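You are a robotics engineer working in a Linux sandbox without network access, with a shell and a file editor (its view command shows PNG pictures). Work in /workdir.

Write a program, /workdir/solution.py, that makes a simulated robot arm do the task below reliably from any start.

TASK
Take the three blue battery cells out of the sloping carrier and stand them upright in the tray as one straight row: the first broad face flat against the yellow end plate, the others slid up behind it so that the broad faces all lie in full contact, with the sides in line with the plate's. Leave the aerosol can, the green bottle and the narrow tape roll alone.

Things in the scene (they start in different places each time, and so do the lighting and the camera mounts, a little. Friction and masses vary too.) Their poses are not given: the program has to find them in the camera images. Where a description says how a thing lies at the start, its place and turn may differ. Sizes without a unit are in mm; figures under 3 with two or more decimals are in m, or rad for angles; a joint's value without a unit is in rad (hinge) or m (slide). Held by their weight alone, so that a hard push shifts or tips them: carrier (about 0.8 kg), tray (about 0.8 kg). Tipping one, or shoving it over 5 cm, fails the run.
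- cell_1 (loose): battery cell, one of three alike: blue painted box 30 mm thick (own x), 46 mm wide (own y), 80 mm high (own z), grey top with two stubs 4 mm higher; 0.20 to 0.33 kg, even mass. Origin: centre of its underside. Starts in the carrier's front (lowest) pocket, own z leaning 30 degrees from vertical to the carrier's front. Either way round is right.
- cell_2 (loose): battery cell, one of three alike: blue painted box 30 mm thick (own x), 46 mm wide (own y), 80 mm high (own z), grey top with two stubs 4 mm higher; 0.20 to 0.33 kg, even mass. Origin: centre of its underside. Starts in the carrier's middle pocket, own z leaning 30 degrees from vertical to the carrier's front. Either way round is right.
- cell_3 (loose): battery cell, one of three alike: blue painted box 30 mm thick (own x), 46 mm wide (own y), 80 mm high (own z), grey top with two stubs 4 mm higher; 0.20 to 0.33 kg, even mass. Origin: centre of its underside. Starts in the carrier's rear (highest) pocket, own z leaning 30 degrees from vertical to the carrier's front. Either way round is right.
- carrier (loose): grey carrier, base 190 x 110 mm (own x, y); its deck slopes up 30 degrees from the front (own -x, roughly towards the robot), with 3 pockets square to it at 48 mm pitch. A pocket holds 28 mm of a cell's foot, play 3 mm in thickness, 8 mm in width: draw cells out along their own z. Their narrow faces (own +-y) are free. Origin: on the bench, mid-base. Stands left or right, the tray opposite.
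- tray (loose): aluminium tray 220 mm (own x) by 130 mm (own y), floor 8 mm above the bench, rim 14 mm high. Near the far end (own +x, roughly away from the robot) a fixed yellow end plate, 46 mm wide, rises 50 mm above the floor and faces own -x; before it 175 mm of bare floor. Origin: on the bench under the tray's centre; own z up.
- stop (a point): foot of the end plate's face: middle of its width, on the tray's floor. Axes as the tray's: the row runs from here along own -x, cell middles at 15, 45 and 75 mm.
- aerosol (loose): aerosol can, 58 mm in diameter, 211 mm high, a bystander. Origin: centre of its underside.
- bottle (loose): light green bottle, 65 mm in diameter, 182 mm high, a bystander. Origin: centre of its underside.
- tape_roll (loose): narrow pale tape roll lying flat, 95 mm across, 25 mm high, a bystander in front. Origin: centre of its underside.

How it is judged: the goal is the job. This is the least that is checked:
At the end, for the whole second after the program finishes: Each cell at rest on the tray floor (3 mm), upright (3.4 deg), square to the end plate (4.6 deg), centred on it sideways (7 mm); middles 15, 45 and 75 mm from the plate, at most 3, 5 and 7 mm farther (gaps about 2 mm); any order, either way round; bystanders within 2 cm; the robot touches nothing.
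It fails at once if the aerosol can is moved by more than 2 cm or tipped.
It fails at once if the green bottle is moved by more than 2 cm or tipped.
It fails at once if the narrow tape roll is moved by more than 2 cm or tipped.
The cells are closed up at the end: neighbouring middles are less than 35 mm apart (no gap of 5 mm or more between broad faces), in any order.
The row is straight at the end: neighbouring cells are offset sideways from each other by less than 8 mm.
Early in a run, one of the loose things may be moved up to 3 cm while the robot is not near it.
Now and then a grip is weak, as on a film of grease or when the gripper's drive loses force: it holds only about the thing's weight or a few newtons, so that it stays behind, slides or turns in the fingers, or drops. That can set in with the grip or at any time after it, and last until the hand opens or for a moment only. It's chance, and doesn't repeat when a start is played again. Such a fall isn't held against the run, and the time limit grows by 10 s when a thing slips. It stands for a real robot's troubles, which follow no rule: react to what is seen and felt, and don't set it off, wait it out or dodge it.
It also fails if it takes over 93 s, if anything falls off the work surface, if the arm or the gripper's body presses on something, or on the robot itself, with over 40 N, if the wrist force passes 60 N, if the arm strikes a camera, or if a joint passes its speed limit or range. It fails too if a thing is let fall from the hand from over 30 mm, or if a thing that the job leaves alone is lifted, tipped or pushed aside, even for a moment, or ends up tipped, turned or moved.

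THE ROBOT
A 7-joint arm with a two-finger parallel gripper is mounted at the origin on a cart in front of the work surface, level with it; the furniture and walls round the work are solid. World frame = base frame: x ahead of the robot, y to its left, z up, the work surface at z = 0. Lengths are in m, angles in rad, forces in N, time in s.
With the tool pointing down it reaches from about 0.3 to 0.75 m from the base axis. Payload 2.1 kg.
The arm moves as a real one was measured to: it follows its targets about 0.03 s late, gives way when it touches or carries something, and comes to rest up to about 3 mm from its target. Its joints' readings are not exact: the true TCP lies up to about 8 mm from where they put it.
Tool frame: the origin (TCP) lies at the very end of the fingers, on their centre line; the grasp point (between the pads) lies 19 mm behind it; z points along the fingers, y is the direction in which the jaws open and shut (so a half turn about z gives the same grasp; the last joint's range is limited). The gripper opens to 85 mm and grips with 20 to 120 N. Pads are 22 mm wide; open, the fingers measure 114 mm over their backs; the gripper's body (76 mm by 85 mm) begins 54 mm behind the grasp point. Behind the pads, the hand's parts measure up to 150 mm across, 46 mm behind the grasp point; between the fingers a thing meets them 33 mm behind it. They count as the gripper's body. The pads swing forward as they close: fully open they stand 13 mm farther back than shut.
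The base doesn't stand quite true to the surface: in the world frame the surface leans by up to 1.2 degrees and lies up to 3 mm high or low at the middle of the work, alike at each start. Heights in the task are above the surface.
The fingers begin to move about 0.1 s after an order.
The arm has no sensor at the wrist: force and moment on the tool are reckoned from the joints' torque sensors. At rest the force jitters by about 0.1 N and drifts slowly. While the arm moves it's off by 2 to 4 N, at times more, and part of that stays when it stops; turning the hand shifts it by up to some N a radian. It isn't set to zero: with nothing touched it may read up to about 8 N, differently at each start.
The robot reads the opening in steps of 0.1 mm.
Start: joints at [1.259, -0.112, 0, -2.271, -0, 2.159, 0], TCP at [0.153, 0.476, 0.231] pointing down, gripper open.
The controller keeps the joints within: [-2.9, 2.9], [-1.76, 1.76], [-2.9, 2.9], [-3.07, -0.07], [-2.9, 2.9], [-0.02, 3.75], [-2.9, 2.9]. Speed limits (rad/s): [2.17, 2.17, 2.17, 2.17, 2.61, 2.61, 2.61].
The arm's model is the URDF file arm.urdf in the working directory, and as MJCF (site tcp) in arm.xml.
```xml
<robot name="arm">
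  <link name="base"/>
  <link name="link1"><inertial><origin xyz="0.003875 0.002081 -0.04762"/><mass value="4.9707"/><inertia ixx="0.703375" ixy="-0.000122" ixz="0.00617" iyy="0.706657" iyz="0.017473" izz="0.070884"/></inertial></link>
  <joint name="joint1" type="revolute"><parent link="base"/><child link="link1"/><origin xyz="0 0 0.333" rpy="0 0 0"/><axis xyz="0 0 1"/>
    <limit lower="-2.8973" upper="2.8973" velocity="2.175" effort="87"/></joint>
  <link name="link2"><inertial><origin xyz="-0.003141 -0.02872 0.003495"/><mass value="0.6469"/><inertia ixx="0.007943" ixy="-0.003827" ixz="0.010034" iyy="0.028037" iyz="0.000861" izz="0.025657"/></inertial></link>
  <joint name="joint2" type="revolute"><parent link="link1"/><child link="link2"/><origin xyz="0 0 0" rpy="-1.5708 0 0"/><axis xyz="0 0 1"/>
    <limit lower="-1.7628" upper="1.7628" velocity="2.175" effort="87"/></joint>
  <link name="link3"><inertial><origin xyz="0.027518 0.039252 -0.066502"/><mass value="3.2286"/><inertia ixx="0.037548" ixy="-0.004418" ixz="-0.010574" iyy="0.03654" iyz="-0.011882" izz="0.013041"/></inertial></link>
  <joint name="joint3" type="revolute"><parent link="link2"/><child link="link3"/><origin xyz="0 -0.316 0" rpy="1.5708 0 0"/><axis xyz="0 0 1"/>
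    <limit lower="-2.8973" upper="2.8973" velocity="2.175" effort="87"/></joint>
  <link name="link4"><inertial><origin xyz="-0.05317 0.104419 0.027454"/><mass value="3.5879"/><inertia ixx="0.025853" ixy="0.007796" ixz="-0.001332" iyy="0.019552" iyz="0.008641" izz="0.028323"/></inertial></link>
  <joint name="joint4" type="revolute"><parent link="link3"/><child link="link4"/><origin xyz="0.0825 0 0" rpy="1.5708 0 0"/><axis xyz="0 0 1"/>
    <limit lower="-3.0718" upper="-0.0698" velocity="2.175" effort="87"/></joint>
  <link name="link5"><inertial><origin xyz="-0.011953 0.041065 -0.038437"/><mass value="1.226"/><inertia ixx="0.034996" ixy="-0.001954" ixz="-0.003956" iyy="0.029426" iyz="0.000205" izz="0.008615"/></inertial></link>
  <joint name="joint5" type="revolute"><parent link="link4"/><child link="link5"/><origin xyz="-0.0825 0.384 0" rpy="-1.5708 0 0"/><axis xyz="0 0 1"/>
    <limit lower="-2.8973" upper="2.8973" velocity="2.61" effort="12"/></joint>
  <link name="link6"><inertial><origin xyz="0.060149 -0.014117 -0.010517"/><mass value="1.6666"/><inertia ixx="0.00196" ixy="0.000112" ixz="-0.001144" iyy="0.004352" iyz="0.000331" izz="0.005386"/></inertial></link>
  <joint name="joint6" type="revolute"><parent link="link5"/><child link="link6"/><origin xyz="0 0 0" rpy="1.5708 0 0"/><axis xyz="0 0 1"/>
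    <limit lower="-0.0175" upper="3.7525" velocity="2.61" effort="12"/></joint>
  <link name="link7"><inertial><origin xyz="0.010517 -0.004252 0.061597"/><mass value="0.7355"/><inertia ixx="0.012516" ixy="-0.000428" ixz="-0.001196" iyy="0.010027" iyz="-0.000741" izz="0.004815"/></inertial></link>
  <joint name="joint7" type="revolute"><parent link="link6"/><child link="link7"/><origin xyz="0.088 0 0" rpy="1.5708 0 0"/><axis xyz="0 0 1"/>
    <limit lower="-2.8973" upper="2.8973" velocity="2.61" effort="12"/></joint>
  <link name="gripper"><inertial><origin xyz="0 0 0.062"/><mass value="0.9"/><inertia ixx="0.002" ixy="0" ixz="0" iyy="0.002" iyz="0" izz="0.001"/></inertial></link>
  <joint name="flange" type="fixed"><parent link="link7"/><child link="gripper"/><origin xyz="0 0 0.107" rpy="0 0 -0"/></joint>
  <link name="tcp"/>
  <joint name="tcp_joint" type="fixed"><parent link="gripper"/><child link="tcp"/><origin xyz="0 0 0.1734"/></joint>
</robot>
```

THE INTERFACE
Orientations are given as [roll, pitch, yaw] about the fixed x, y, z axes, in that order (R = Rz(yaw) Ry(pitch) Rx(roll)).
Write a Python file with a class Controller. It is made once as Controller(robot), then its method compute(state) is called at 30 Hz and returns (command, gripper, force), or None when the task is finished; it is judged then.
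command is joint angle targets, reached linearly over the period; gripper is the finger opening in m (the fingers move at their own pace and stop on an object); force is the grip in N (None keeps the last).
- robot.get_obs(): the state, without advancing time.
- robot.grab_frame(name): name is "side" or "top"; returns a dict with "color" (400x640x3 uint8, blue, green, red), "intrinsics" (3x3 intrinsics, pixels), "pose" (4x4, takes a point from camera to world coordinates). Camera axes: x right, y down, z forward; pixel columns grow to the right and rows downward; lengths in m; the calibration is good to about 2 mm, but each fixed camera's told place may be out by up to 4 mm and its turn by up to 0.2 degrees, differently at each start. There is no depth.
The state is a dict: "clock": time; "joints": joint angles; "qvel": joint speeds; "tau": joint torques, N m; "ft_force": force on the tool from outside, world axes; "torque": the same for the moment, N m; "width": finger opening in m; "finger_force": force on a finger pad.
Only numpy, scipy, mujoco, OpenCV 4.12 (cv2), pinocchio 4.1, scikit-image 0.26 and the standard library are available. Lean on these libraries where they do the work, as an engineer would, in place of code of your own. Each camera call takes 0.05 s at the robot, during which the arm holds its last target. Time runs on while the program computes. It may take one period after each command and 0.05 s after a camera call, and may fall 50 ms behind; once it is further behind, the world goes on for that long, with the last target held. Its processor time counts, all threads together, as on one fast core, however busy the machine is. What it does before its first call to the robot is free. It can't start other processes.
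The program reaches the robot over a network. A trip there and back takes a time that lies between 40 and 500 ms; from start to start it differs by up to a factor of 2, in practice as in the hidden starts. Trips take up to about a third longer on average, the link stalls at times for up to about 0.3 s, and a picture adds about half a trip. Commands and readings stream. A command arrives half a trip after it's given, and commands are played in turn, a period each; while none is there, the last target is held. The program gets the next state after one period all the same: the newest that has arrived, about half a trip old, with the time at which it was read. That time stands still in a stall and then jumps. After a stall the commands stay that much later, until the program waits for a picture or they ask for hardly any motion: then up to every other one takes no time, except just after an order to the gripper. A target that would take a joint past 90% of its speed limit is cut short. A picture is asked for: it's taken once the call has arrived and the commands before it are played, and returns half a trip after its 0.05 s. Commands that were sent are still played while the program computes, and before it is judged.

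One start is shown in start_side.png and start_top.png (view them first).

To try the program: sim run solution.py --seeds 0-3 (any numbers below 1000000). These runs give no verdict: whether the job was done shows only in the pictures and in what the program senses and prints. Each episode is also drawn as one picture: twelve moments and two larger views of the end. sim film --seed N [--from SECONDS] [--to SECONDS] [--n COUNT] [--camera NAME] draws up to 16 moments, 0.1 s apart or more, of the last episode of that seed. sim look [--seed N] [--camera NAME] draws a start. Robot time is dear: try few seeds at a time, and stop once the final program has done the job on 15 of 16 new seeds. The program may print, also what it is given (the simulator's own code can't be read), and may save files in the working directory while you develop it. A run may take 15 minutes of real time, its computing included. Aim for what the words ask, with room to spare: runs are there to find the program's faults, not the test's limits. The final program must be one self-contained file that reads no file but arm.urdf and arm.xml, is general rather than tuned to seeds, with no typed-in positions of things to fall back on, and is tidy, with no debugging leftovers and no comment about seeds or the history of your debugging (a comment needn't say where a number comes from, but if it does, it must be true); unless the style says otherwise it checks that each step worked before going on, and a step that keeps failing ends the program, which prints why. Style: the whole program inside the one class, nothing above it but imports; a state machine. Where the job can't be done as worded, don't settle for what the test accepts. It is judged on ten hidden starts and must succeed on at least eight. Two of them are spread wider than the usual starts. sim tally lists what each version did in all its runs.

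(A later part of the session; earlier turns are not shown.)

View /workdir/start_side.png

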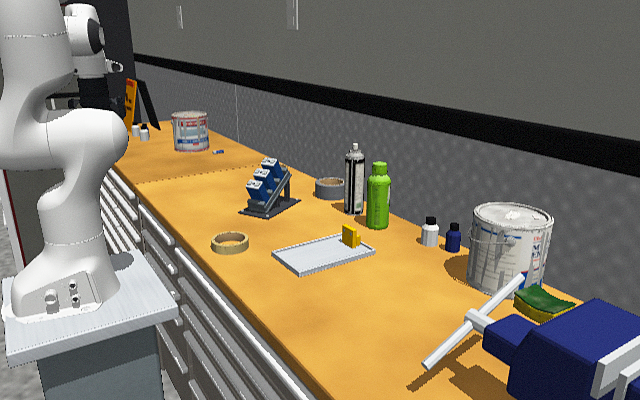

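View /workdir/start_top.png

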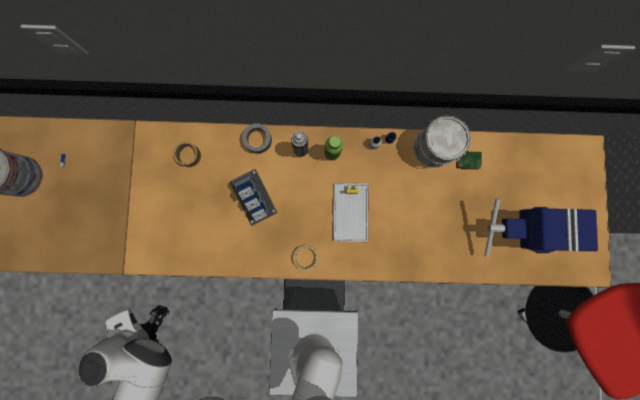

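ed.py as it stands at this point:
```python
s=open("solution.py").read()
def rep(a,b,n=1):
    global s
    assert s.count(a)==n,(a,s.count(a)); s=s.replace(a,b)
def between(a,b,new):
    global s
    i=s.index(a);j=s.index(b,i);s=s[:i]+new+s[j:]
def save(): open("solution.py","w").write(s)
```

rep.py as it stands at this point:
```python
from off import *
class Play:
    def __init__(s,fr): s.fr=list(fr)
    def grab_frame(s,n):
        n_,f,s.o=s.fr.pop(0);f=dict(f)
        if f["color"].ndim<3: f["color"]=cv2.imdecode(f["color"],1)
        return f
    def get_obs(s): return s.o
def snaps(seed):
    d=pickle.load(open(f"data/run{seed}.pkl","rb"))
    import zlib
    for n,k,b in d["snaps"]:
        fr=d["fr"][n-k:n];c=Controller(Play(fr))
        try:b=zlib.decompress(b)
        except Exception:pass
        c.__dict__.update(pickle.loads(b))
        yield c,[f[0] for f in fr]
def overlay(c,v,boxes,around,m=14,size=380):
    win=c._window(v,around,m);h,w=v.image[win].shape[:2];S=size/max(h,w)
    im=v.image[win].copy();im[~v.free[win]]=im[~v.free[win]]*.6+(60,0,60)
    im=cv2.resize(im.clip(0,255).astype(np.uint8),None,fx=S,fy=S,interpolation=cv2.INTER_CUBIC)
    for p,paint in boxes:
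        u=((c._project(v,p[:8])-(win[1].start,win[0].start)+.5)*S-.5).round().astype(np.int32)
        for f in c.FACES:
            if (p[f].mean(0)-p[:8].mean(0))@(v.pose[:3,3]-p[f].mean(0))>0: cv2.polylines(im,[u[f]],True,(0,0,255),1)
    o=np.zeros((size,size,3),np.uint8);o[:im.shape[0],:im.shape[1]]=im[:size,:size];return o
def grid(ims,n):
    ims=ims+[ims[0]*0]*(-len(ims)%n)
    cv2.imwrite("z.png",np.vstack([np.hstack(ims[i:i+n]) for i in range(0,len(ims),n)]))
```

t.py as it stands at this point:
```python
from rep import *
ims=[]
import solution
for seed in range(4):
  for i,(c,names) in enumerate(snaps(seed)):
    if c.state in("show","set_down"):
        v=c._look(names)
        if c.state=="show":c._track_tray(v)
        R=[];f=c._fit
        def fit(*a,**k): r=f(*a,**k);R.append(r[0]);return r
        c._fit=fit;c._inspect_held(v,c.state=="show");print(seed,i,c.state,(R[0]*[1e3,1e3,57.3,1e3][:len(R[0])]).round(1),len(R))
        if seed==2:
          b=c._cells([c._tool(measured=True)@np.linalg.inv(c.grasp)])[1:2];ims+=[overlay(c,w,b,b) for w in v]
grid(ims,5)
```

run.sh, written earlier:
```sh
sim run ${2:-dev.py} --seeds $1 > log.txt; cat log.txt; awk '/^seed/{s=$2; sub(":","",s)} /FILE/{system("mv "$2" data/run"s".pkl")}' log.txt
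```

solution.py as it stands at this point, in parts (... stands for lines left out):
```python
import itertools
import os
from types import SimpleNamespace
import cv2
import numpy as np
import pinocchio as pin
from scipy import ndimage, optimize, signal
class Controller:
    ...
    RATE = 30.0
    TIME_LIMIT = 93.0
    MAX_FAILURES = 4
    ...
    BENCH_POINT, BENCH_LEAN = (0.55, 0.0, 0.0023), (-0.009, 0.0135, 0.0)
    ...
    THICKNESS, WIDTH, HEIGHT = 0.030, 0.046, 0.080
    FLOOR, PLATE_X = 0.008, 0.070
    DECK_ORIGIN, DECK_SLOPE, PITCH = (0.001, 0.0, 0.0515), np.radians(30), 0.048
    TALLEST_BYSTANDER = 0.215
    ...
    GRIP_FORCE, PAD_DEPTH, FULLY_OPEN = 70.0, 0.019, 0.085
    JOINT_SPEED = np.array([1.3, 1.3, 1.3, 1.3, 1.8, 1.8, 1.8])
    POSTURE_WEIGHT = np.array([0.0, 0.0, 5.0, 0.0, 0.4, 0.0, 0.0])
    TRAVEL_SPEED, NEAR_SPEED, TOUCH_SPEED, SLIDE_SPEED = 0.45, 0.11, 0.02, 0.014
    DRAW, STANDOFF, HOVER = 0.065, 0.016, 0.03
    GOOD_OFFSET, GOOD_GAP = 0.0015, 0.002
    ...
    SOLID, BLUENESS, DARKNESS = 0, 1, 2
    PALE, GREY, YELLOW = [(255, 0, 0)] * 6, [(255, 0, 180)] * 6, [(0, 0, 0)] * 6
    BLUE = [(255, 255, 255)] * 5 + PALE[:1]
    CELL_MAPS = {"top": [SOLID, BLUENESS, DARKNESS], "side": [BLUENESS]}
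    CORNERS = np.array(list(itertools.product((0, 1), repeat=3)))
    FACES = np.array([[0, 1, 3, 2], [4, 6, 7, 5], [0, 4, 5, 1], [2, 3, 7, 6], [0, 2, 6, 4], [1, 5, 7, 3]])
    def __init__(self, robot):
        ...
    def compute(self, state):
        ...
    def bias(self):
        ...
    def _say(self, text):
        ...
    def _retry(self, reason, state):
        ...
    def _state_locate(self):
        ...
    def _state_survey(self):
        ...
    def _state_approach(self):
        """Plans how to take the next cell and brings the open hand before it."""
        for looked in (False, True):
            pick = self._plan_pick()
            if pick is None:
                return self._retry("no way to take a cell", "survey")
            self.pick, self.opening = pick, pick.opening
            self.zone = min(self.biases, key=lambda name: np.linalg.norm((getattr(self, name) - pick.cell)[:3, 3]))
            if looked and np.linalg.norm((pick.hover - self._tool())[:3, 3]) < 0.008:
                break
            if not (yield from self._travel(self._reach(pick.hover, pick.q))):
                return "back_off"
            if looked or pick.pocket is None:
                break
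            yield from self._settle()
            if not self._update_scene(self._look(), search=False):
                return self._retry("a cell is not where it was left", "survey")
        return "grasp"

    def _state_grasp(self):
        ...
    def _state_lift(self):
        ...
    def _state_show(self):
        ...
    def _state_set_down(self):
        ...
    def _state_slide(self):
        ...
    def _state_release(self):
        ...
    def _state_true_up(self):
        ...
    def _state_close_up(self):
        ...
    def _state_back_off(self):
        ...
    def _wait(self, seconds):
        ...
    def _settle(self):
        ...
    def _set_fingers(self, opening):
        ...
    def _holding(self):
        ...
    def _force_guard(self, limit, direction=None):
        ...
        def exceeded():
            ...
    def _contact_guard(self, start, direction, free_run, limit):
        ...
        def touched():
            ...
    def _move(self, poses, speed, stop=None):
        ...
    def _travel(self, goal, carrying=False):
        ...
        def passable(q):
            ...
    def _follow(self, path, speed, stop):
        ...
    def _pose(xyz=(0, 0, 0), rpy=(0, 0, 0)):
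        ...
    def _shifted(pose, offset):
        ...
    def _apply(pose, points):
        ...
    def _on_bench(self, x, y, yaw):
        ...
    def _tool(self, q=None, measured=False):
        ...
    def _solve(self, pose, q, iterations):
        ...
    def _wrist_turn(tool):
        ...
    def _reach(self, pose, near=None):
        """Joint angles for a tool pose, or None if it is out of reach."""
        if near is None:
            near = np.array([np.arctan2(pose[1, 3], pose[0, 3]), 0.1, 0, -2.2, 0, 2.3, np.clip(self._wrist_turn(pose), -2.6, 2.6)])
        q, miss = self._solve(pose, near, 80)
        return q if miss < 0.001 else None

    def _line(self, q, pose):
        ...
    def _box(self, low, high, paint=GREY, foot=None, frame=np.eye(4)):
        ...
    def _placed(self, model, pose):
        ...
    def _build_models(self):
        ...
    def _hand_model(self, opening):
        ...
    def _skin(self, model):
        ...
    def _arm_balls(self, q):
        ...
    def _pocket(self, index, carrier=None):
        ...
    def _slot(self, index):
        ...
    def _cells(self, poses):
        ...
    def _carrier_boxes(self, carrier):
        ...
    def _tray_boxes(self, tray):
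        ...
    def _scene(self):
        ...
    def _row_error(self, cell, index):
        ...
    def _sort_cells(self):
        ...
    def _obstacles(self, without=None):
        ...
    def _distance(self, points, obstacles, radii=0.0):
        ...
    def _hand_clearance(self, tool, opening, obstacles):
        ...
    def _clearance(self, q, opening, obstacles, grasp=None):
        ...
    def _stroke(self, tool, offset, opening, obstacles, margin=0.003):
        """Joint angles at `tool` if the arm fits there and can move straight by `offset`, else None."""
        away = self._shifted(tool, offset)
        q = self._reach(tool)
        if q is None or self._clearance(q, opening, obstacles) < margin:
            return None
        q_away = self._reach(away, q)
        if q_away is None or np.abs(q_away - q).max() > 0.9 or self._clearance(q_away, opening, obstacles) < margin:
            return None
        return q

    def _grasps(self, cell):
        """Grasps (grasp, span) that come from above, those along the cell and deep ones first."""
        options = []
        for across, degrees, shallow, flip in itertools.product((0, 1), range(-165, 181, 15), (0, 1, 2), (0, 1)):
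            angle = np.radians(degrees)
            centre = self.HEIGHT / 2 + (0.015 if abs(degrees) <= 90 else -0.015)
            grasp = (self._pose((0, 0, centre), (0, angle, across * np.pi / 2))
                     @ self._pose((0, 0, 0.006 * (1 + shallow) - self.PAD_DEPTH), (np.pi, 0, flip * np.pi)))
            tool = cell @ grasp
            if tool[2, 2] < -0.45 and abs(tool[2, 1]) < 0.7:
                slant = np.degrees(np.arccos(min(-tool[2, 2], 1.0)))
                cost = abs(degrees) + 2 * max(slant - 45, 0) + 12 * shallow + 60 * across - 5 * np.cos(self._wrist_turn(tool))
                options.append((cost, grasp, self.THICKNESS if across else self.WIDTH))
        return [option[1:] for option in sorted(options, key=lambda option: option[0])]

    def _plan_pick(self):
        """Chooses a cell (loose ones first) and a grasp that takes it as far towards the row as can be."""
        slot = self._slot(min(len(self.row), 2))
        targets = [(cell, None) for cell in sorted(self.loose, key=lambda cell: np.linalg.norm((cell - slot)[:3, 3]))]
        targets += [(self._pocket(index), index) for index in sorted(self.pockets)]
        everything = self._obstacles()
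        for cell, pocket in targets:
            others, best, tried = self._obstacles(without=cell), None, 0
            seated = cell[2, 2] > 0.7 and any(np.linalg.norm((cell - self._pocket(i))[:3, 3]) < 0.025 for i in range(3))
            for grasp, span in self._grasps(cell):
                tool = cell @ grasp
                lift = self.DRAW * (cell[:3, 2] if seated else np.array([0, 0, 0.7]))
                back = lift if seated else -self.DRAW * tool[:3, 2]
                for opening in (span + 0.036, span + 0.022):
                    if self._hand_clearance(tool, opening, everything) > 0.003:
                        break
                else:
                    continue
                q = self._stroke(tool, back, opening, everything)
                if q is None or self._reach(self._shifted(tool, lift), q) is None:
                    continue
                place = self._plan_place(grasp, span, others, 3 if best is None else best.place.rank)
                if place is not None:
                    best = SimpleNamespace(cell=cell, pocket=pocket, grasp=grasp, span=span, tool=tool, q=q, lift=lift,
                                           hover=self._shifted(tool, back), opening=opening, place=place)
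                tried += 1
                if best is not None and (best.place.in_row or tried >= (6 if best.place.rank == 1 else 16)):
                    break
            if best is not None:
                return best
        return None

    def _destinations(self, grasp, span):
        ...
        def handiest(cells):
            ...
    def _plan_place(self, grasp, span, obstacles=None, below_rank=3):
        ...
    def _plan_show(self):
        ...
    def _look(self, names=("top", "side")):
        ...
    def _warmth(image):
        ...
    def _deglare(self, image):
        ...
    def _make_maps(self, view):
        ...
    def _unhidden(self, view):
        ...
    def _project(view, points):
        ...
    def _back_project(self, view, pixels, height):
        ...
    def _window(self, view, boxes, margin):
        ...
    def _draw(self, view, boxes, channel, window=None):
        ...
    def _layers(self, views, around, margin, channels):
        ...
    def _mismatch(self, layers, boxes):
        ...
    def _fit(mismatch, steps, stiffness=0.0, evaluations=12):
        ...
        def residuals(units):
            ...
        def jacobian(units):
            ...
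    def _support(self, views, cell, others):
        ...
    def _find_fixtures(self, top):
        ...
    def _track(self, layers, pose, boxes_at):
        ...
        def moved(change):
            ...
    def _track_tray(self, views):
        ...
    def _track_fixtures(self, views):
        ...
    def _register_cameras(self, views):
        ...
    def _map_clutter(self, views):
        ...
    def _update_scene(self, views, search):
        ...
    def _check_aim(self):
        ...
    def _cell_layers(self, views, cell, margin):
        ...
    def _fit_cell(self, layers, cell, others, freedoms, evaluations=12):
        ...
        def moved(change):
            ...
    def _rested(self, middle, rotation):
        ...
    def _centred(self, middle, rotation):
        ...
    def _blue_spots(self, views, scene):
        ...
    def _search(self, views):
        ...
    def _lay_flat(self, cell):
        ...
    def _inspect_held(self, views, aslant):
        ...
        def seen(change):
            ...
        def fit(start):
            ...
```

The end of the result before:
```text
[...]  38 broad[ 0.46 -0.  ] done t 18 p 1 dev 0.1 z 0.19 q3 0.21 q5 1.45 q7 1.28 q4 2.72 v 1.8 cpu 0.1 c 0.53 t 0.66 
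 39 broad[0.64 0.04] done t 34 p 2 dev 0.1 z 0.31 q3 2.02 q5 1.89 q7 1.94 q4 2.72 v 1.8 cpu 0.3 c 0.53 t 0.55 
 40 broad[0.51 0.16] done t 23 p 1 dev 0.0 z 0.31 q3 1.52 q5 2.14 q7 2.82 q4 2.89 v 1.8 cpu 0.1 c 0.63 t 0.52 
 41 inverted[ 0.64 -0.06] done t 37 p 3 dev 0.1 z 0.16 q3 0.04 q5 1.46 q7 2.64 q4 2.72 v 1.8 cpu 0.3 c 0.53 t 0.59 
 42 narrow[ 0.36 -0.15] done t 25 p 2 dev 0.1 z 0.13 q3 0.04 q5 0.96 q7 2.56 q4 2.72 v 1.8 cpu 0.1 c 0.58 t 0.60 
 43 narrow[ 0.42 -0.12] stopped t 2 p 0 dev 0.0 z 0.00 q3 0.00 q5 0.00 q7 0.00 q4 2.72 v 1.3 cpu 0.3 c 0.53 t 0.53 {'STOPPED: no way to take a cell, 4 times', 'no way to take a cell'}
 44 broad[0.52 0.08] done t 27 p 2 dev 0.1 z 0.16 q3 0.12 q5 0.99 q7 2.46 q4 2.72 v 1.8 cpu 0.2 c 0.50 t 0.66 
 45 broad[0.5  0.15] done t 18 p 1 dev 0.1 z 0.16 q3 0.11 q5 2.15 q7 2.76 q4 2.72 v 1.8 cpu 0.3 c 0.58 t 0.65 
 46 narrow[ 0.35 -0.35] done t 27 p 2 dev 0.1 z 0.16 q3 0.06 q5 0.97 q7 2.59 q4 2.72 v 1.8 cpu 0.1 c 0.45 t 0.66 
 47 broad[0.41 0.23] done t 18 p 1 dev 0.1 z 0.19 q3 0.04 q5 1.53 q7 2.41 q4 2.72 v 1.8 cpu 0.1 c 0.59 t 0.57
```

```bash
cd /workdir; python - <<'E'
from ed import *
between('''        """Joint angles at `tool` if''',"    def _grasps",'''        """Joint angles at `tool` + `offset` if the arm fits there and has a smooth line to `tool`, else None."""
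        away = self._reach(self._shifted(tool, offset))
        if away is None:
            return None
        path = self._line(away, tool)
        if np.abs(np.diff(path, axis=0)).max() > 0.15 or self._reach(tool, path[-1]) is None:
            return None
        return away if min(self._clearance(q, opening, obstacles) for q in (away, path[-1])) > margin else None

''')
rep("return q if miss < 0.001 else None","return q if miss < 0.001 and abs(q[2]) < 0.7 else None")
rep("- 5 * np.cos(self._wrist_turn(tool))","- 14 * np.cos(self._wrist_turn(tool))")
rep("(span + 0.036, span + 0.022)","(span + 0.036, span + 0.024, span + 0.014)")
rep("self._travel(self._reach(pick.hover, pick.q))","self._travel(self._reach(pick.hover, pick.q))")
save()
E
export OMP_NUM_THREADS=1; python ideal.py 0 200 > i0.txt; awk '$2!="done"||$8>1||$12>.8||$4>48||NF>28' i0.txt; python ideal.py 1 100 >i1.txt; grep -c done i1.txt; grep -v done i1.txt | cut -c -200; grep "{" i1.txt | grep done
cat > drop.py <<'E'
exec(open("/workdir/dev.py").read())
Dev=Controller
class Controller(Dev):
    dropped=False
    def _state_show(s):
        if s.dropped or len(s.row)!=1: return (yield from super()._state_show())
        s.dropped=True
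        r=np.random.default_rng(int(abs(s.tray[0,3])*1e5));ob=s._obstacles()
        for _ in range(500):
            x,y=r.uniform(.42,.62),r.uniform(-.25,.25)
            if r.random()<.3: x,y=(s.tray@[-.03,0,0,1])[:2]
            cell=s._on_bench(x,y,r.uniform(-2,2))@s._pose((0,0,.032),(r.uniform(-.3,.3),r.choice([-1,1])*r.uniform(.6,.8),0))
            q=s._reach(cell@s.grasp)
            if q is not None and s._clearance(q,.085,ob,s.grasp)>.008:break
        yield from s._travel(q,True);yield from s._settle();yield from s._set_fingers(.085);yield from s._wait(.5)
        yield from s._move([s._shifted(s._tool(),(0,0,.08))],.2)
        s._say("TEST DROP");return "survey"
E
bash run.sh 4-7 drop.py | grep -v inspect
```

```text
 77  done t 46 picks 3 dev 0.4 z 0.23 q3 1.25 q5 1.46 q7 1.38 q4 2.80 v 1.8 cpu 0.1 car r 0.54 tray r 0.53 
96
  7 narrow[0.56 0.02] stopped t 2 picks 0 dev 0.0 z 0.00 q3 0.00 q5 0.00 q7 0.00 q4 2.72 v 1.3 cpu 0.3 car r 0.65 tray r 0.51 {'STOPPED: no way to take a cell, 4 times', 'no way to take a cell'}
 15 narrow[0.45 0.12] stopped t 2 picks 0 dev 0.0 z 0.00 q3 0.00 q5 0.00 q7 0.00 q4 2.72 v 1.3 cpu 0.2 car r 0.60 tray r 0.50 {'STOPPED: no way to take a cell, 4 times', 'no way to take a cell'}
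 61 narrow[0.45 0.06] stopped t 2 picks 0 dev 0.0 z 0.00 q3 0.00 q5 0.00 q7 0.00 q4 2.72 v 1.3 cpu 0.1 car r 0.62 tray r 0.63 {'STOPPED: no way to take a cell, 4 times', 'no way to take a cell'}
 95 narrow[ 0.56 -0.  ] stopped t 2 picks 0 dev 0.0 z 0.00 q3 0.00 q5 0.00 q7 0.00 q4 2.72 v 1.3 cpu 0.3 car r 0.61 tray r 0.55 {'STOPPED: no way to take a cell, 4 times', 'no way to take a cell'}
seed 4: ran (75.18 s, 2.92 s of it while the program computed)
  peaks (forces smoothed over 0.04 s; joint_speed as a share of its limit): {'wrist_N': 8.68, 'joint_speed': 0.93}
  printed:
       [locate 0.0]   [approach 0.0](cpu 0.42)   [grasp 2.1]   [lift 3.7]   [show 4.4]  7.3 s  the tray lies 20 mm from where it was expected
       [slide 10.2] 12.6 s  cell 1 slid up, no contact felt at +7.4 mm
       [release 12.8]   [approach 13.7] 16.2 s    row 1: -0.3 mm back, -2.3 mm aside
       [grasp 16.0]   [lift 17.7]   [show 18.5] 22.9 s  TEST DROP
       [survey 22.9] 24.6 s    row 1: -0.3 mm back, -2.3 mm aside
     24.6 s    loose cell at [0.517 0.06  0.017], axis [ 0.72 -0.69 -0.  ]
       [release 33.3]   [survey 34.3] 36.7 s    row 1: -0.2 mm back, -2.2 mm aside
     36.7 s    loose cell at [ 0.462 -0.209  0.013], axis [0.01 0.01 1.  ]
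       [slide 44.6] 46.5 s  cell 2 slid up, contact felt at +3.3 mm
       [release 46.7]   [approach 47.6] 50.0 s    row 1: -0.5 mm back, -2.0 mm aside
     50.0 s    row 2: -1.0 mm back, -0.0 mm aside
       [slide 57.7] 59.8 s  cell 3 slid up, contact felt at +3.0 mm
       [release 60.0]   [survey 60.9] 62.5 s    row 1: -0.5 mm back, -2.0 mm aside
     62.5 s    row 2: -0.3 mm back, +0.4 mm aside
     62.5 s    row 3: -0.8 mm back, +1.1 mm aside
       [true_up 62.2](cpu 0.43) 65.1 s  cell 1 pinched at 45.1 mm
       [close_up 66.4]   [survey 71.6] 73.3 s    row 1: -0.4 mm back, -0.8 mm aside
     73.3 s    row 2: -0.2 mm back, -0.0 mm aside
     73.3 s    row 3: -1.8 mm back, +1.3 mm aside
     73.3 s  DONE: the row is straight and closed
       [done 73.1](cpu 0.42)
    FILE /workdir/data/r1799216336619_1979.pkl
seed 5: ran (83.18 s, 2.87 s of it while the program computed)
  peaks (forces smoothed over 0.04 s; joint_speed as a share of its limit): {'wrist_N': 10.53, 'joint_speed': 0.75}
  printed:
       [locate 0.0]   [approach 0.0](cpu 0.47)   [grasp 3.3]   [lift 5.1]   [show 5.9]  9.0 s  the tray lies 28 mm from where it was expected
       [slide 11.8] 13.5 s  cell 1 slid up, contact felt at +0.4 mm
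       [release 13.7]   [approach 14.7] 17.3 s    row 1: -0.0 mm back, +4.2 mm aside
       [grasp 17.0]   [lift 18.8]   [show 19.6] 24.8 s  TEST DROP
       [survey 24.8] 26.8 s    row 1: -0.0 mm back, +4.2 mm aside
     26.8 s    loose cell at [ 0.527 -0.115  0.019], axis [ 0.18  0.98 -0.01]
       [approach 26.5](cpu 1.31)   [grasp 29.3]   [lift 30.4]   [show 31.1] 34.4 s  the cell has moved in the fingers: 3 mm, 5 deg
       [slide 36.4] 38.4 s  cell 2 slid up, contact felt at -0.5 mm
       [release 38.6]   [approach 39.7] 42.7 s    row 1: +1.5 mm back, +3.4 mm aside
     42.7 s    row 2: +3.1 mm back, -0.3 mm aside
       [slide 50.0] 52.0 s  cell 3 slid up, contact felt at -0.1 mm
       [release 52.2]   [survey 53.2] 55.0 s    row 1: +1.3 mm back, +3.0 mm aside
     55.0 s    row 2: +1.5 mm back, -0.2 mm aside
     55.0 s    row 3: -0.3 mm back, -3.7 mm aside
       [true_up 54.6](cpu 0.45) 57.8 s  cell 1 pinched at 45.1 mm
     59.7 s  cell 3 pinched at 45.1 mm
       [close_up 61.0]   [survey 65.9] 67.6 s    row 1: +0.5 mm back, +2.9 mm aside
     67.6 s    row 2: +1.6 mm back, +2.6 mm aside
     67.6 s    row 3: -1.6 mm back, +3.0 mm aside
       [true_up 67.3](cpu 0.40) 70.3 s  cell 1 pinched at 45.1 mm
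     71.9 s  cell 2 pinched at 45.1 mm
     73.4 s  cell 3 pinched at 45.0 mm
       [close_up 74.6]   [survey 79.8] 81.5 s    row 1: +1.5 mm back, +2.1 mm aside
     81.5 s    row 2: +2.4 mm back, +1.7 mm aside
     81.5 s    row 3: -1.1 mm back, +1.1 mm aside
     81.5 s  DONE: the row is straight and closed
       [done 81.2](cpu 0.33)
    FILE /workdir/data/r1799216351157_1986.pkl
seed 6: ran (71.79 s, 2.83 s of it while the program computed)
  peaks (forces smoothed over 0.04 s; joint_speed as a share of its limit): {'wrist_N': 11.57, 'joint_speed': 0.93}
  printed:
       [locate 0.0]   [approach 0.0](cpu 0.45)   [grasp 2.4]   [lift 4.0]   [show 4.8]  7.8 s  the tray lies 24 mm from where it was expected
       [slide 10.7] 12.5 s  cell 1 slid up, contact felt at -1.7 mm
       [release 12.7]   [approach 13.7] 16.2 s    row 1: +2.7 mm back, -0.6 mm aside
       [grasp 15.9]   [lift 17.8]   [show 18.5] 23.1 s  TEST DROP
       [survey 23.1] 25.0 s    row 1: +3.0 mm back, -0.1 mm aside
     25.0 s    loose cell at [ 0.539 -0.104  0.026], axis [-0.66  0.75  0.1 ]
       [release 32.7]   [survey 33.6] 35.5 s    row 1: +2.9 mm back, -0.1 mm aside
     35.5 s    loose cell at [ 0.514 -0.1    0.012], axis [0.01 0.01 1.  ]
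       [slide 44.2] 46.3 s  cell 2 slid up, contact felt at -0.1 mm
       [release 46.5]   [approach 47.5] 49.8 s    row 1: +2.9 mm back, -0.1 mm aside
     49.8 s    row 2: +2.7 mm back, -0.3 mm aside
       [slide 58.0] 60.0 s  cell 3 slid up, contact felt at -1.0 mm
       [release 60.2]   [survey 61.2] 62.8 s    row 1: +2.9 mm back, +0.1 mm aside
     62.8 s    row 2: +4.1 mm back, -0.1 mm aside
     62.8 s    row 3: +2.6 mm back, -0.5 mm aside
       [close_up 62.6](cpu 0.46)   [survey 68.1] 69.9 s    row 1: +2.3 mm back, -0.1 mm aside
     69.9 s    row 2: +3.2 mm back, -0.4 mm aside
     69.9 s    row 3: +1.1 mm back, -0.5 mm aside
     69.9 s  DONE: the row is straight and closed
       [done 69.7](cpu 0.46)
    FILE /workdir/data/r1799216334677_1983.pkl
seed 7: ran (65.09 s, 7.33 s of it while the program computed)
  peaks (forces smoothed over 0.04 s; joint_speed as a share of its limit): {'wrist_N': 14.75, 'joint_speed': 0.86}
  printed:
       [locate 0.0]   [approach 0.0](cpu 0.43)  3.7 s  the tray lies 16 mm from where it was expected
       [slide 12.1] 14.0 s  cell 1 slid up, contact felt at -0.4 mm
       [release 14.3]   [approach 15.2] 17.8 s    row 1: +2.5 mm back, +0.7 mm aside
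       [grasp 17.5]   [lift 19.3]   [show 20.1] 24.5 s  TEST DROP
       [survey 24.5] 26.5 s    row 1: +2.5 mm back, +0.5 mm aside
     26.5 s    loose cell at [0.553 0.113 0.024], axis [ 0.18 -0.98  0.08]
       [slide 35.2] 37.3 s  cell 2 slid up, contact felt at +0.9 mm
       [release 37.5]   [approach 38.5] 40.6 s    row 1: +1.9 mm back, +1.4 mm aside
     40.6 s    row 2: +0.4 mm back, +4.8 mm aside
       [set_down 45.1] 47.4 s  the cell has moved in the fingers: 6 mm, 5 deg
       [slide 49.4] 51.1 s  cell 3 slid up, contact felt at -2.6 mm
       [release 51.3]   [survey 52.2] 54.0 s    row 1: +1.4 mm back, +1.0 mm aside
     54.0 s    loose cell at [0.584 0.106 0.009], axis [0.01 0.01 1.  ]
     54.0 s  a cell is not in sight
    (cpu 2.62) 56.9 s    row 1: +2.9 mm back, -0.8 mm aside
     56.9 s    loose cell at [0.584 0.106 0.009], axis [0.01 0.01 1.  ]
     56.9 s  a cell is not in sight
    (cpu 1.57) 59.2 s    row 1: +2.9 mm back, -0.8 mm aside
     59.2 s    loose cell at [0.584 0.106 0.009], axis [0.01 0.01 1.  ]
     59.2 s  a cell is not in sight
    (cpu 2.30) 62.3 s    row 1: +2.9 mm back, -0.8 mm aside
     62.3 s    loose cell at [0.584 0.106 0.009], axis [0.01 0.01 1.  ]
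     62.3 s  STOPPED: a cell is not in sight, 4 times
       [stopped 62.0](cpu 2.47)
    FILE /workdir/data/r1799216341191_1987.pkl
seed 4 drawn, picture: /workdir/pics/film_32_4.png
seed 5 drawn, picture: /workdir/pics/film_32_5.png
seed 6 drawn, picture: /workdir/pics/film_32_6.png
seed 7 drawn, picture: /workdir/pics/film_32_7.png
4 run
```

```bash
cd /workdir; cat > t.py <<'E'
from rep import *
ims=[]
for seed,lo,hi in ((7,24,55),(5,50,70)):
  for i,(c,names) in enumerate(snaps(seed)):
    if lo<c.obs["clock"]<hi:
        v=c._look(names);t=c.obs["clock"]
        if c.state in("show","set_down"):
            if seed==5:continue
            if c.state=="show":c._track_tray(v)
            c._inspect_held(v,c.state=="show");b=c._cells([c._tool(measured=True)@np.linalg.inv(c.grasp)])[1:2]
        else:
            c._update_scene(v,c.state=="survey");b=c._cells(c.row+c.loose)[1::3]
        for w in v:
            im=overlay(c,w,b,b+c._tray_boxes(c.tray)[1:2],10);cv2.putText(im,"%d %s %.0f"%(seed,c.state,t),(3,15),0,.5,(255,255,255));ims.append(im)
grid(ims,5)
d=pickle.load(open(f"data/run4.pkl","rb"));L=d["log"]
for a,b in zip(L,L[1:]):
    if abs(b["qvel"]/[2.17,2.17,2.17,2.17,2.61,2.61,2.61]).max()>.75:print(b["state"],round(b["clock"],2),b["qvel"].round(2),((b["q"]-a["q"])*30).round(2))
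for l in L[::3]:
    if l["state"]=="slide" and l["clock"]<13:print("%.2f"%l["clock"],(l["pc"]@l["ax"]*1e3).round(1),((l["pm"]-l["pc"])@l["ax"]*1e3).round(1),(l["ft_force"]@l["ax"]).round(1))
E
python t.py; grep -A28 "seed 7:" log.txt | grep inspect;  grep -A28 "seed 5:" log.txt | grep inspect
```

View /workdir/z.png

View /workdir/pics/film_32_7.png

```text
 26.5 s    row 1: +2.5 mm back, +0.5 mm aside
 26.5 s    loose cell at [0.553 0.113 0.024], axis [ 0.18 -0.98  0.08]
 40.6 s    row 1: +1.9 mm back, +1.4 mm aside
 40.6 s    row 2: +0.4 mm back, +4.8 mm aside
 47.4 s  the cell has moved in the fingers: 6 mm, 5 deg
 54.0 s    row 1: +1.4 mm back, +1.0 mm aside
 54.0 s    loose cell at [0.584 0.106 0.009], axis [0.01 0.01 1.  ]
 55.0 s    row 1: +1.3 mm back, +3.0 mm aside
 55.0 s    row 2: +1.5 mm back, -0.2 mm aside
 55.0 s    row 3: -0.3 mm back, -3.7 mm aside
 67.6 s    row 1: +0.5 mm back, +2.9 mm aside
 67.6 s    row 2: +1.6 mm back, +2.6 mm aside
 67.6 s    row 3: -1.6 mm back, +3.0 mm aside
approach 37.67 [-0.01  1.74 -0.    0.84 -0.03  0.76 -0.39] [-0.01  0.37 -0.    0.19 -0.01  0.17 -0.11]
approach 37.7 [-0.02  1.98 -0.    0.95 -0.03  0.82 -0.39] [-0.    0.22 -0.    0.11 -0.01  0.1  -0.07]
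approach 37.73 [-0.03  2.02  0.    0.97 -0.03  0.83 -0.39] [-0.    0.11 -0.    0.06 -0.    0.05 -0.03]
approach 37.77 [-0.04  1.84  0.    0.9  -0.04  0.78 -0.38] [-0.    0.04 -0.    0.02 -0.    0.02 -0.01]
10.22 [ 588.8 -125.3   60.8] [-1.2  0.5  0.5] [-3.7  3.7  2. ]
10.32 [ 588.8 -125.4   63.5] [-1.1  0.5 -2.2] [-3.5  3.7  1.1]
10.43 [ 588.8 -125.4   63.7] [-1.   0.5 -2.2] [-2.8  3.4 -2.6]
10.53 [ 589.5 -125.4   63.7] [-1.7  0.5 -2.2] [-2.8  3.3 -2.6]
10.62 [ 590.9 -125.4   63.7] [-3.   0.5 -2.1] [-2.8  3.4 -3.6]
10.72 [ 592.3 -125.4   63.7] [-3.4  0.3 -1.6] [-3.5  3.4 -3.8]
10.82 [ 593.7 -125.4   63.7] [-3.2  0.  -1.6] [-3.3  3.3 -3.6]
10.93 [ 595.1 -125.4   63.7] [-3.   0.1 -2. ] [-3.6  4.1 -3.9]
11.03 [ 596.5 -125.4   63.7] [-3.   0.2 -2.1] [-3.4  4.  -3.7]
11.12 [ 597.9 -125.4   63.7] [-3.   0.1 -1.8] [-3.6  4.  -3.5]
11.22 [ 599.3 -125.4   63.7] [-3.1  0.1 -1.8] [-3.8  4.2 -3.1]
11.32 [ 600.7 -125.4   63.7] [-3.   0.1 -1.9] [-3.9  4.3 -3.4]
11.43 [ 602.1 -125.4   63.7] [-3.   0.1 -2. ] [-4.1  4.7 -2.8]
11.53 [ 603.5 -125.4   63.7] [-3.   0.1 -1.9] [-4.2  4.7 -3.3]
11.62 [ 604.9 -125.4   63.7] [-3.   0.1 -1.9] [-3.9  4.8 -3.4]
11.72 [ 606.3 -125.4   63.7] [-3.   0.1 -1.9] [-3.1  4.9 -3.4]
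11.82 [ 607.7 -125.4   63.7] [-3.   0.1 -2. ] [-3.2  5.  -3.4]
11.93 [ 609.1 -125.4   63.7] [-3.   0.1 -1.9] [-3.   4.8 -3.3]
12.03 [ 610.5 -125.4   63.7] [-3.1  0.1 -2. ] [-4.4  4.9 -3. ]
12.12 [ 611.9 -125.4   63.7] [-4.4  0.1 -2. ] [-4.8  5.2 -3.5]
12.22 [ 613.3 -125.4   63.7] [-4.6 -0.  -2. ] [-4.9  5.4 -3.2]
12.32 [ 614.5 -125.4   63.7] [-4.1 -0.1 -2. ] [-4.3  5.2 -2.6]
12.43 [ 614.8 -125.4   63.7] [-3.1 -0.  -2. ] [-4.5  5.8 -2.7]
12.53 [ 614.8 -125.4   63.7] [-2.6 -0.  -2. ] [-4.2  5.7 -2.7]
12.62 [ 614.  -125.3   62.8] [-1.8 -0.  -1. ] [-4.4  5.8 -2.8]
12.72 [ 613.3 -125.3   61.8] [-1.1 -0.  -0.2] [-4.2  5.9 -1. ]
       [grasp 3.4]   [lift 5.1]   [show 5.9]      inspect True dG [0. 0. 0.] bias [ 0.5 -2.9  0. ]
       [set_down 8.5]      inspect False dG [7.7 0.  0.4] bias [ 0.5 -2.9  0. ]
       [approach 26.2](cpu 1.35)   [grasp 28.8]   [lift 30.1]   [show 30.7]      inspect True dG [0. 0. 0.] bias [ 0.6 -3.5  0. ]
       [set_down 32.8]      inspect False dG [ 5.6 -0.   0.1] bias [ 0.6 -3.5  0. ]
       [grasp 40.3](cpu 0.43)   [lift 42.2]   [show 43.0]      inspect True dG [0. 0. 0.] bias [ 1.  -6.4  0. ]
          inspect False dG [ 3.8 -0.  -0. ] bias [ 1.  -6.4  0. ]
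          inspect False dG [-0.1  0.  -0. ] bias [ 1.  -6.4  0. ]
          inspect True dG [0. 0. 0.] bias [ 0.9  3.7 -0. ]
       [set_down 8.7]      inspect False dG [7.9 0.  0.3] bias [ 0.9  3.7 -0. ]
          inspect True dG [ 0.8  0.  -3.6] bias [-0.1 -0.3  0. ]
       [set_down 34.1]      inspect False dG [0.7 0.  0.7] bias [-0.1 -0.3  0. ]
       [grasp 42.4](cpu 0.40)   [lift 44.3]   [show 45.1]      inspect True dG [0. 0. 0.] bias [-0.1 -0.1  0. ]
       [set_down 47.2]      inspect False dG [ 4.6 -0.  -0.2] bias [-0.1 -0.1  0. ]
```

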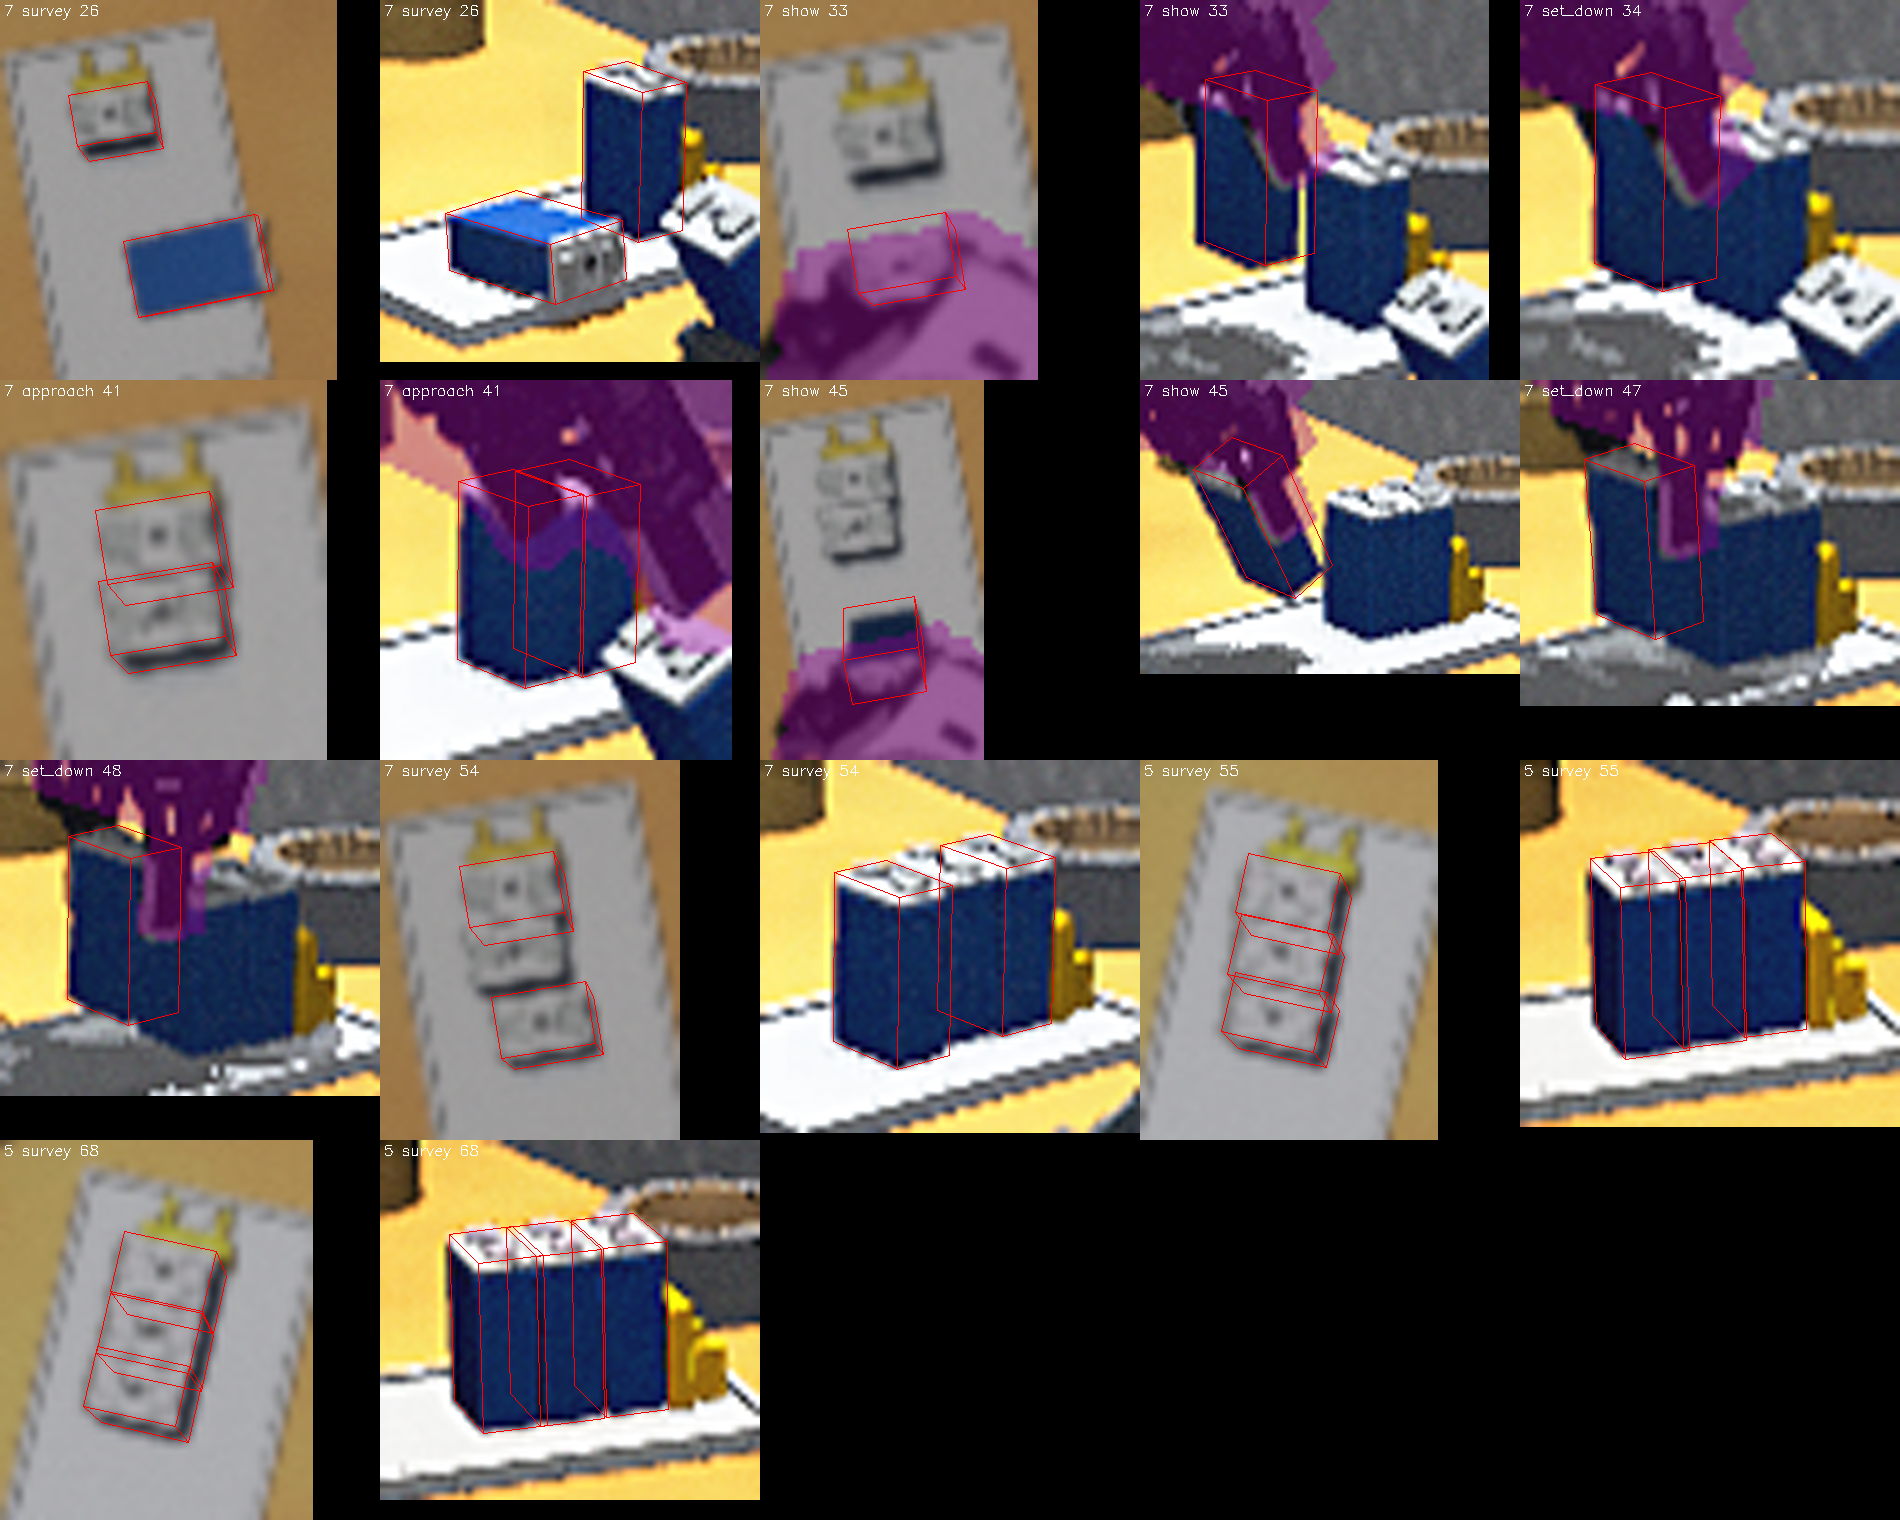

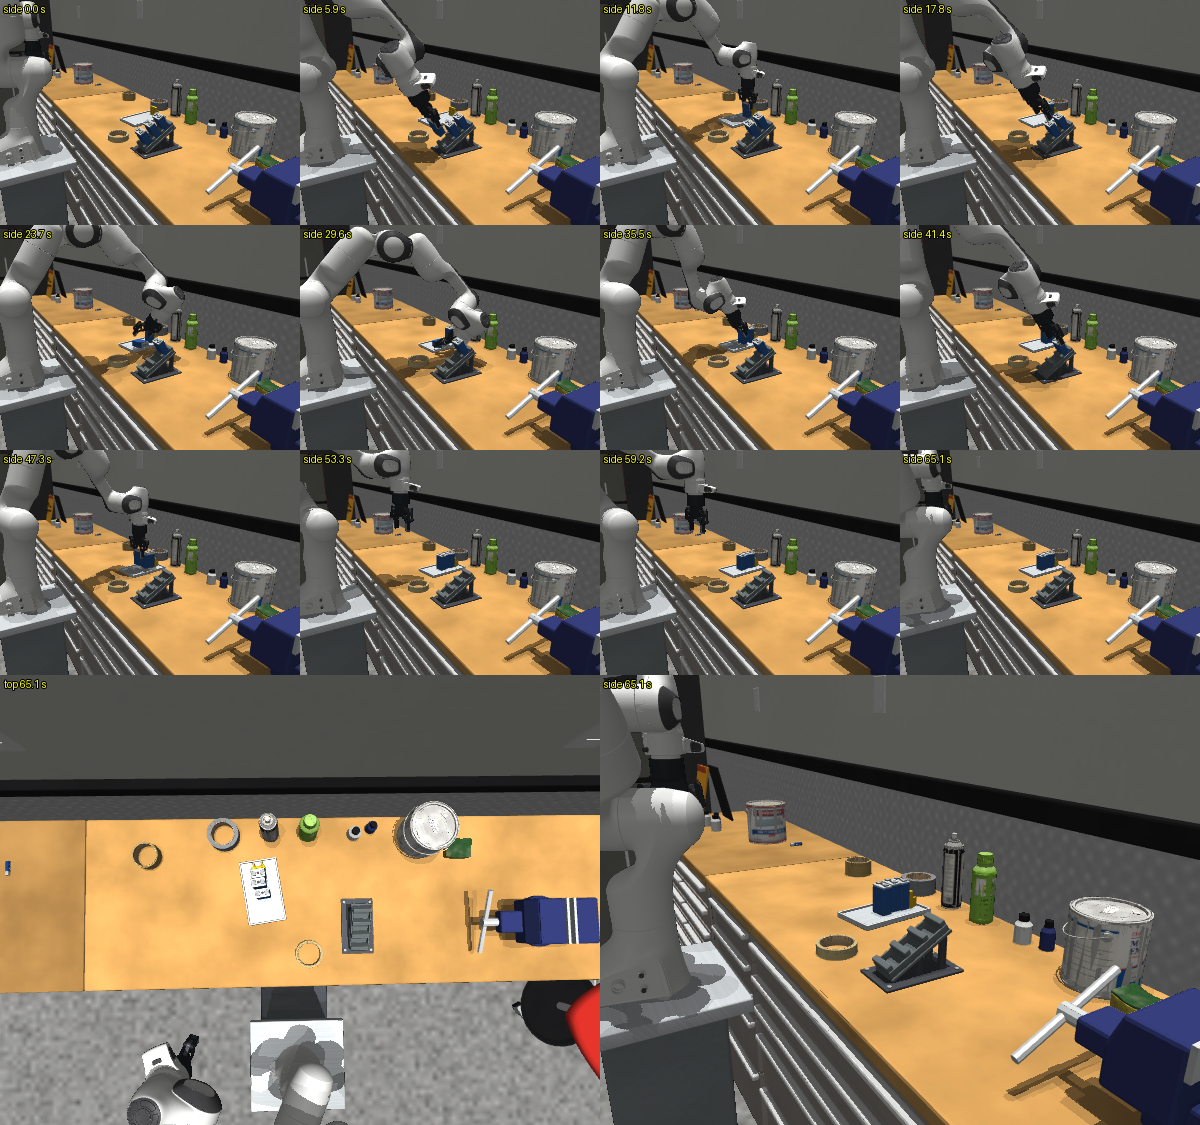

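```bash
cd /workdir; cat > t.py <<'E'
from rep import *
for s,lo,hi in((4,36.3,38),):
  d=pickle.load(open(f"data/run{s}.pkl","rb"));L=d["log"]
  for a,b in zip(L,L[1:]):
    if lo<b["clock"]<hi:print(b["state"],round(b["clock"],2),b["joints"][1].round(3),b["q"][1].round(3),b["qvel"][1].round(2),((b["q"]-a["q"])*30)[1].round(2))
for s in (5,6,7):
  L=pickle.load(open(f"data/run{s}.pkl","rb"))["log"];v=np.array([abs(l["qvel"]/[2.17,2.17,2.17,2.17,2.61,2.61,2.61]) for l in L]);i=v.max(1).argmax();j=v[i].argmax()
  print(s,L[i]["state"],L[i]["clock"],j,v[i,j],np.round([(L[k+1]["q"]-L[k]["q"])[j]*30 for k in range(i-22,i+3)],1),np.round([L[k]["qvel"][j] for k in range(i-22,i+3)],1))
E
python t.py
```

```text
survey 36.34 -0.647 -0.64 0.08 0.0
survey 36.38 -0.645 -0.64 0.07 0.0
survey 36.41 -0.643 -0.64 0.05 0.0
survey 36.44 -0.641 -0.64 0.02 0.0
approach 36.48 -0.641 -0.639 -0.0 0.01
approach 36.9 -0.641 -0.638 -0.0 0.04
approach 36.93 -0.641 -0.634 -0.0 0.12
approach 36.97 -0.641 -0.627 0.0 0.23
approach 37.0 -0.641 -0.614 0.0 0.38
approach 37.03 -0.64 -0.595 0.04 0.56
approach 37.06 -0.639 -0.571 0.1 0.74
approach 37.09 -0.634 -0.54 0.22 0.92
approach 37.13 -0.62 -0.504 0.44 1.07
approach 37.17 -0.602 -0.465 0.66 1.18
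approach 37.19 -0.583 -0.423 0.84 1.26
approach 37.23 -0.542 -0.38 1.13 1.29
approach 37.27 -0.501 -0.337 1.32 1.3
approach 37.27 -0.501 -0.293 1.32 1.3
approach 37.27 -0.501 -0.25 1.32 1.3
approach 37.27 -0.501 -0.207 1.32 1.3
approach 37.27 -0.501 -0.163 1.32 1.3
approach 37.27 -0.501 -0.12 1.32 1.29
approach 37.27 -0.501 -0.079 1.32 1.25
approach 37.5 -0.345 -0.04 -0.5 1.17
approach 37.53 -0.36 -0.004 -0.35 1.06
approach 37.57 -0.364 0.026 0.11 0.9
approach 37.6 -0.351 0.05 0.7 0.73
approach 37.63 -0.317 0.068 1.29 0.54
approach 37.67 -0.267 0.08 1.74 0.37
approach 37.7 -0.204 0.088 1.98 0.22
approach 37.73 -0.155 0.091 2.02 0.11
approach 37.77 -0.074 0.093 1.84 0.04
approach 37.8 -0.017 0.093 1.56 0.01
grasp 37.83 0.029 0.094 1.21 0.01
grasp 37.87 0.063 0.095 0.85 0.05
grasp 37.9 0.086 0.099 0.52 0.11
grasp 37.93 0.099 0.104 0.25 0.17
grasp 37.97 0.104 0.111 0.05 0.21
5 approach 15.7167 6 0.7482399579967817 [-0.  -0.  -0.  -0.  -0.1 -0.2 -0.4 -0.6 -0.9 -1.1 -1.4 -1.6 -1.7 -1.8 -1.8 -1.8 -1.8 -1.8 -1.8 -1.8 -1.8 -1.8 -1.8 -1.8 -1.8] [-0.  -0.  -0.  -0.  -0.  -0.  -0.  -0.  -0.1 -0.1 -0.1 -0.1 -0.1 -0.  -0.3 -0.6 -0.9 -1.1 -1.5 -1.7 -1.8 -1.9 -2.  -1.9 -1.9]
6 survey 68.95 5 0.9327345982177337 [-0.5 -0.7 -1.  -1.2 -1.5 -1.6 -1.7 -1.8 -1.8 -1.8 -1.8 -1.8 -1.8 -1.8 -1.8 -1.8 -1.7 -1.7 -1.6 -1.4 -1.2 -1.  -0.8 -0.5 -0.3] [-0.  -0.  -0.  -0.1 -0.3 -0.5 -0.8 -1.1 -1.4 -1.6 -1.6 -1.6 -1.6 -1.6 -1.6  0.3  0.3 -0.2 -0.9 -1.6 -2.1 -2.3 -2.4 -2.4 -2.2]
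7 show 43.825 6 0.8510687020317178 [0.6 0.9 1.1 1.3 1.5 1.7 1.7 1.7 1.7 1.7 1.7 1.7 1.7 1.7 1.6 1.6 1.6 1.6 1.6 1.6 1.5 1.4 1.3 1.2 1. ] [ 0.   0.   0.1  0.2  0.4  0.6  0.9  1.1  1.4  1.4  1.4  1.4  1.4  1.4  1.4  1.4 -0.3  0.1  0.5  1.3  2.   2.2  2.2  2.   1.9]
```

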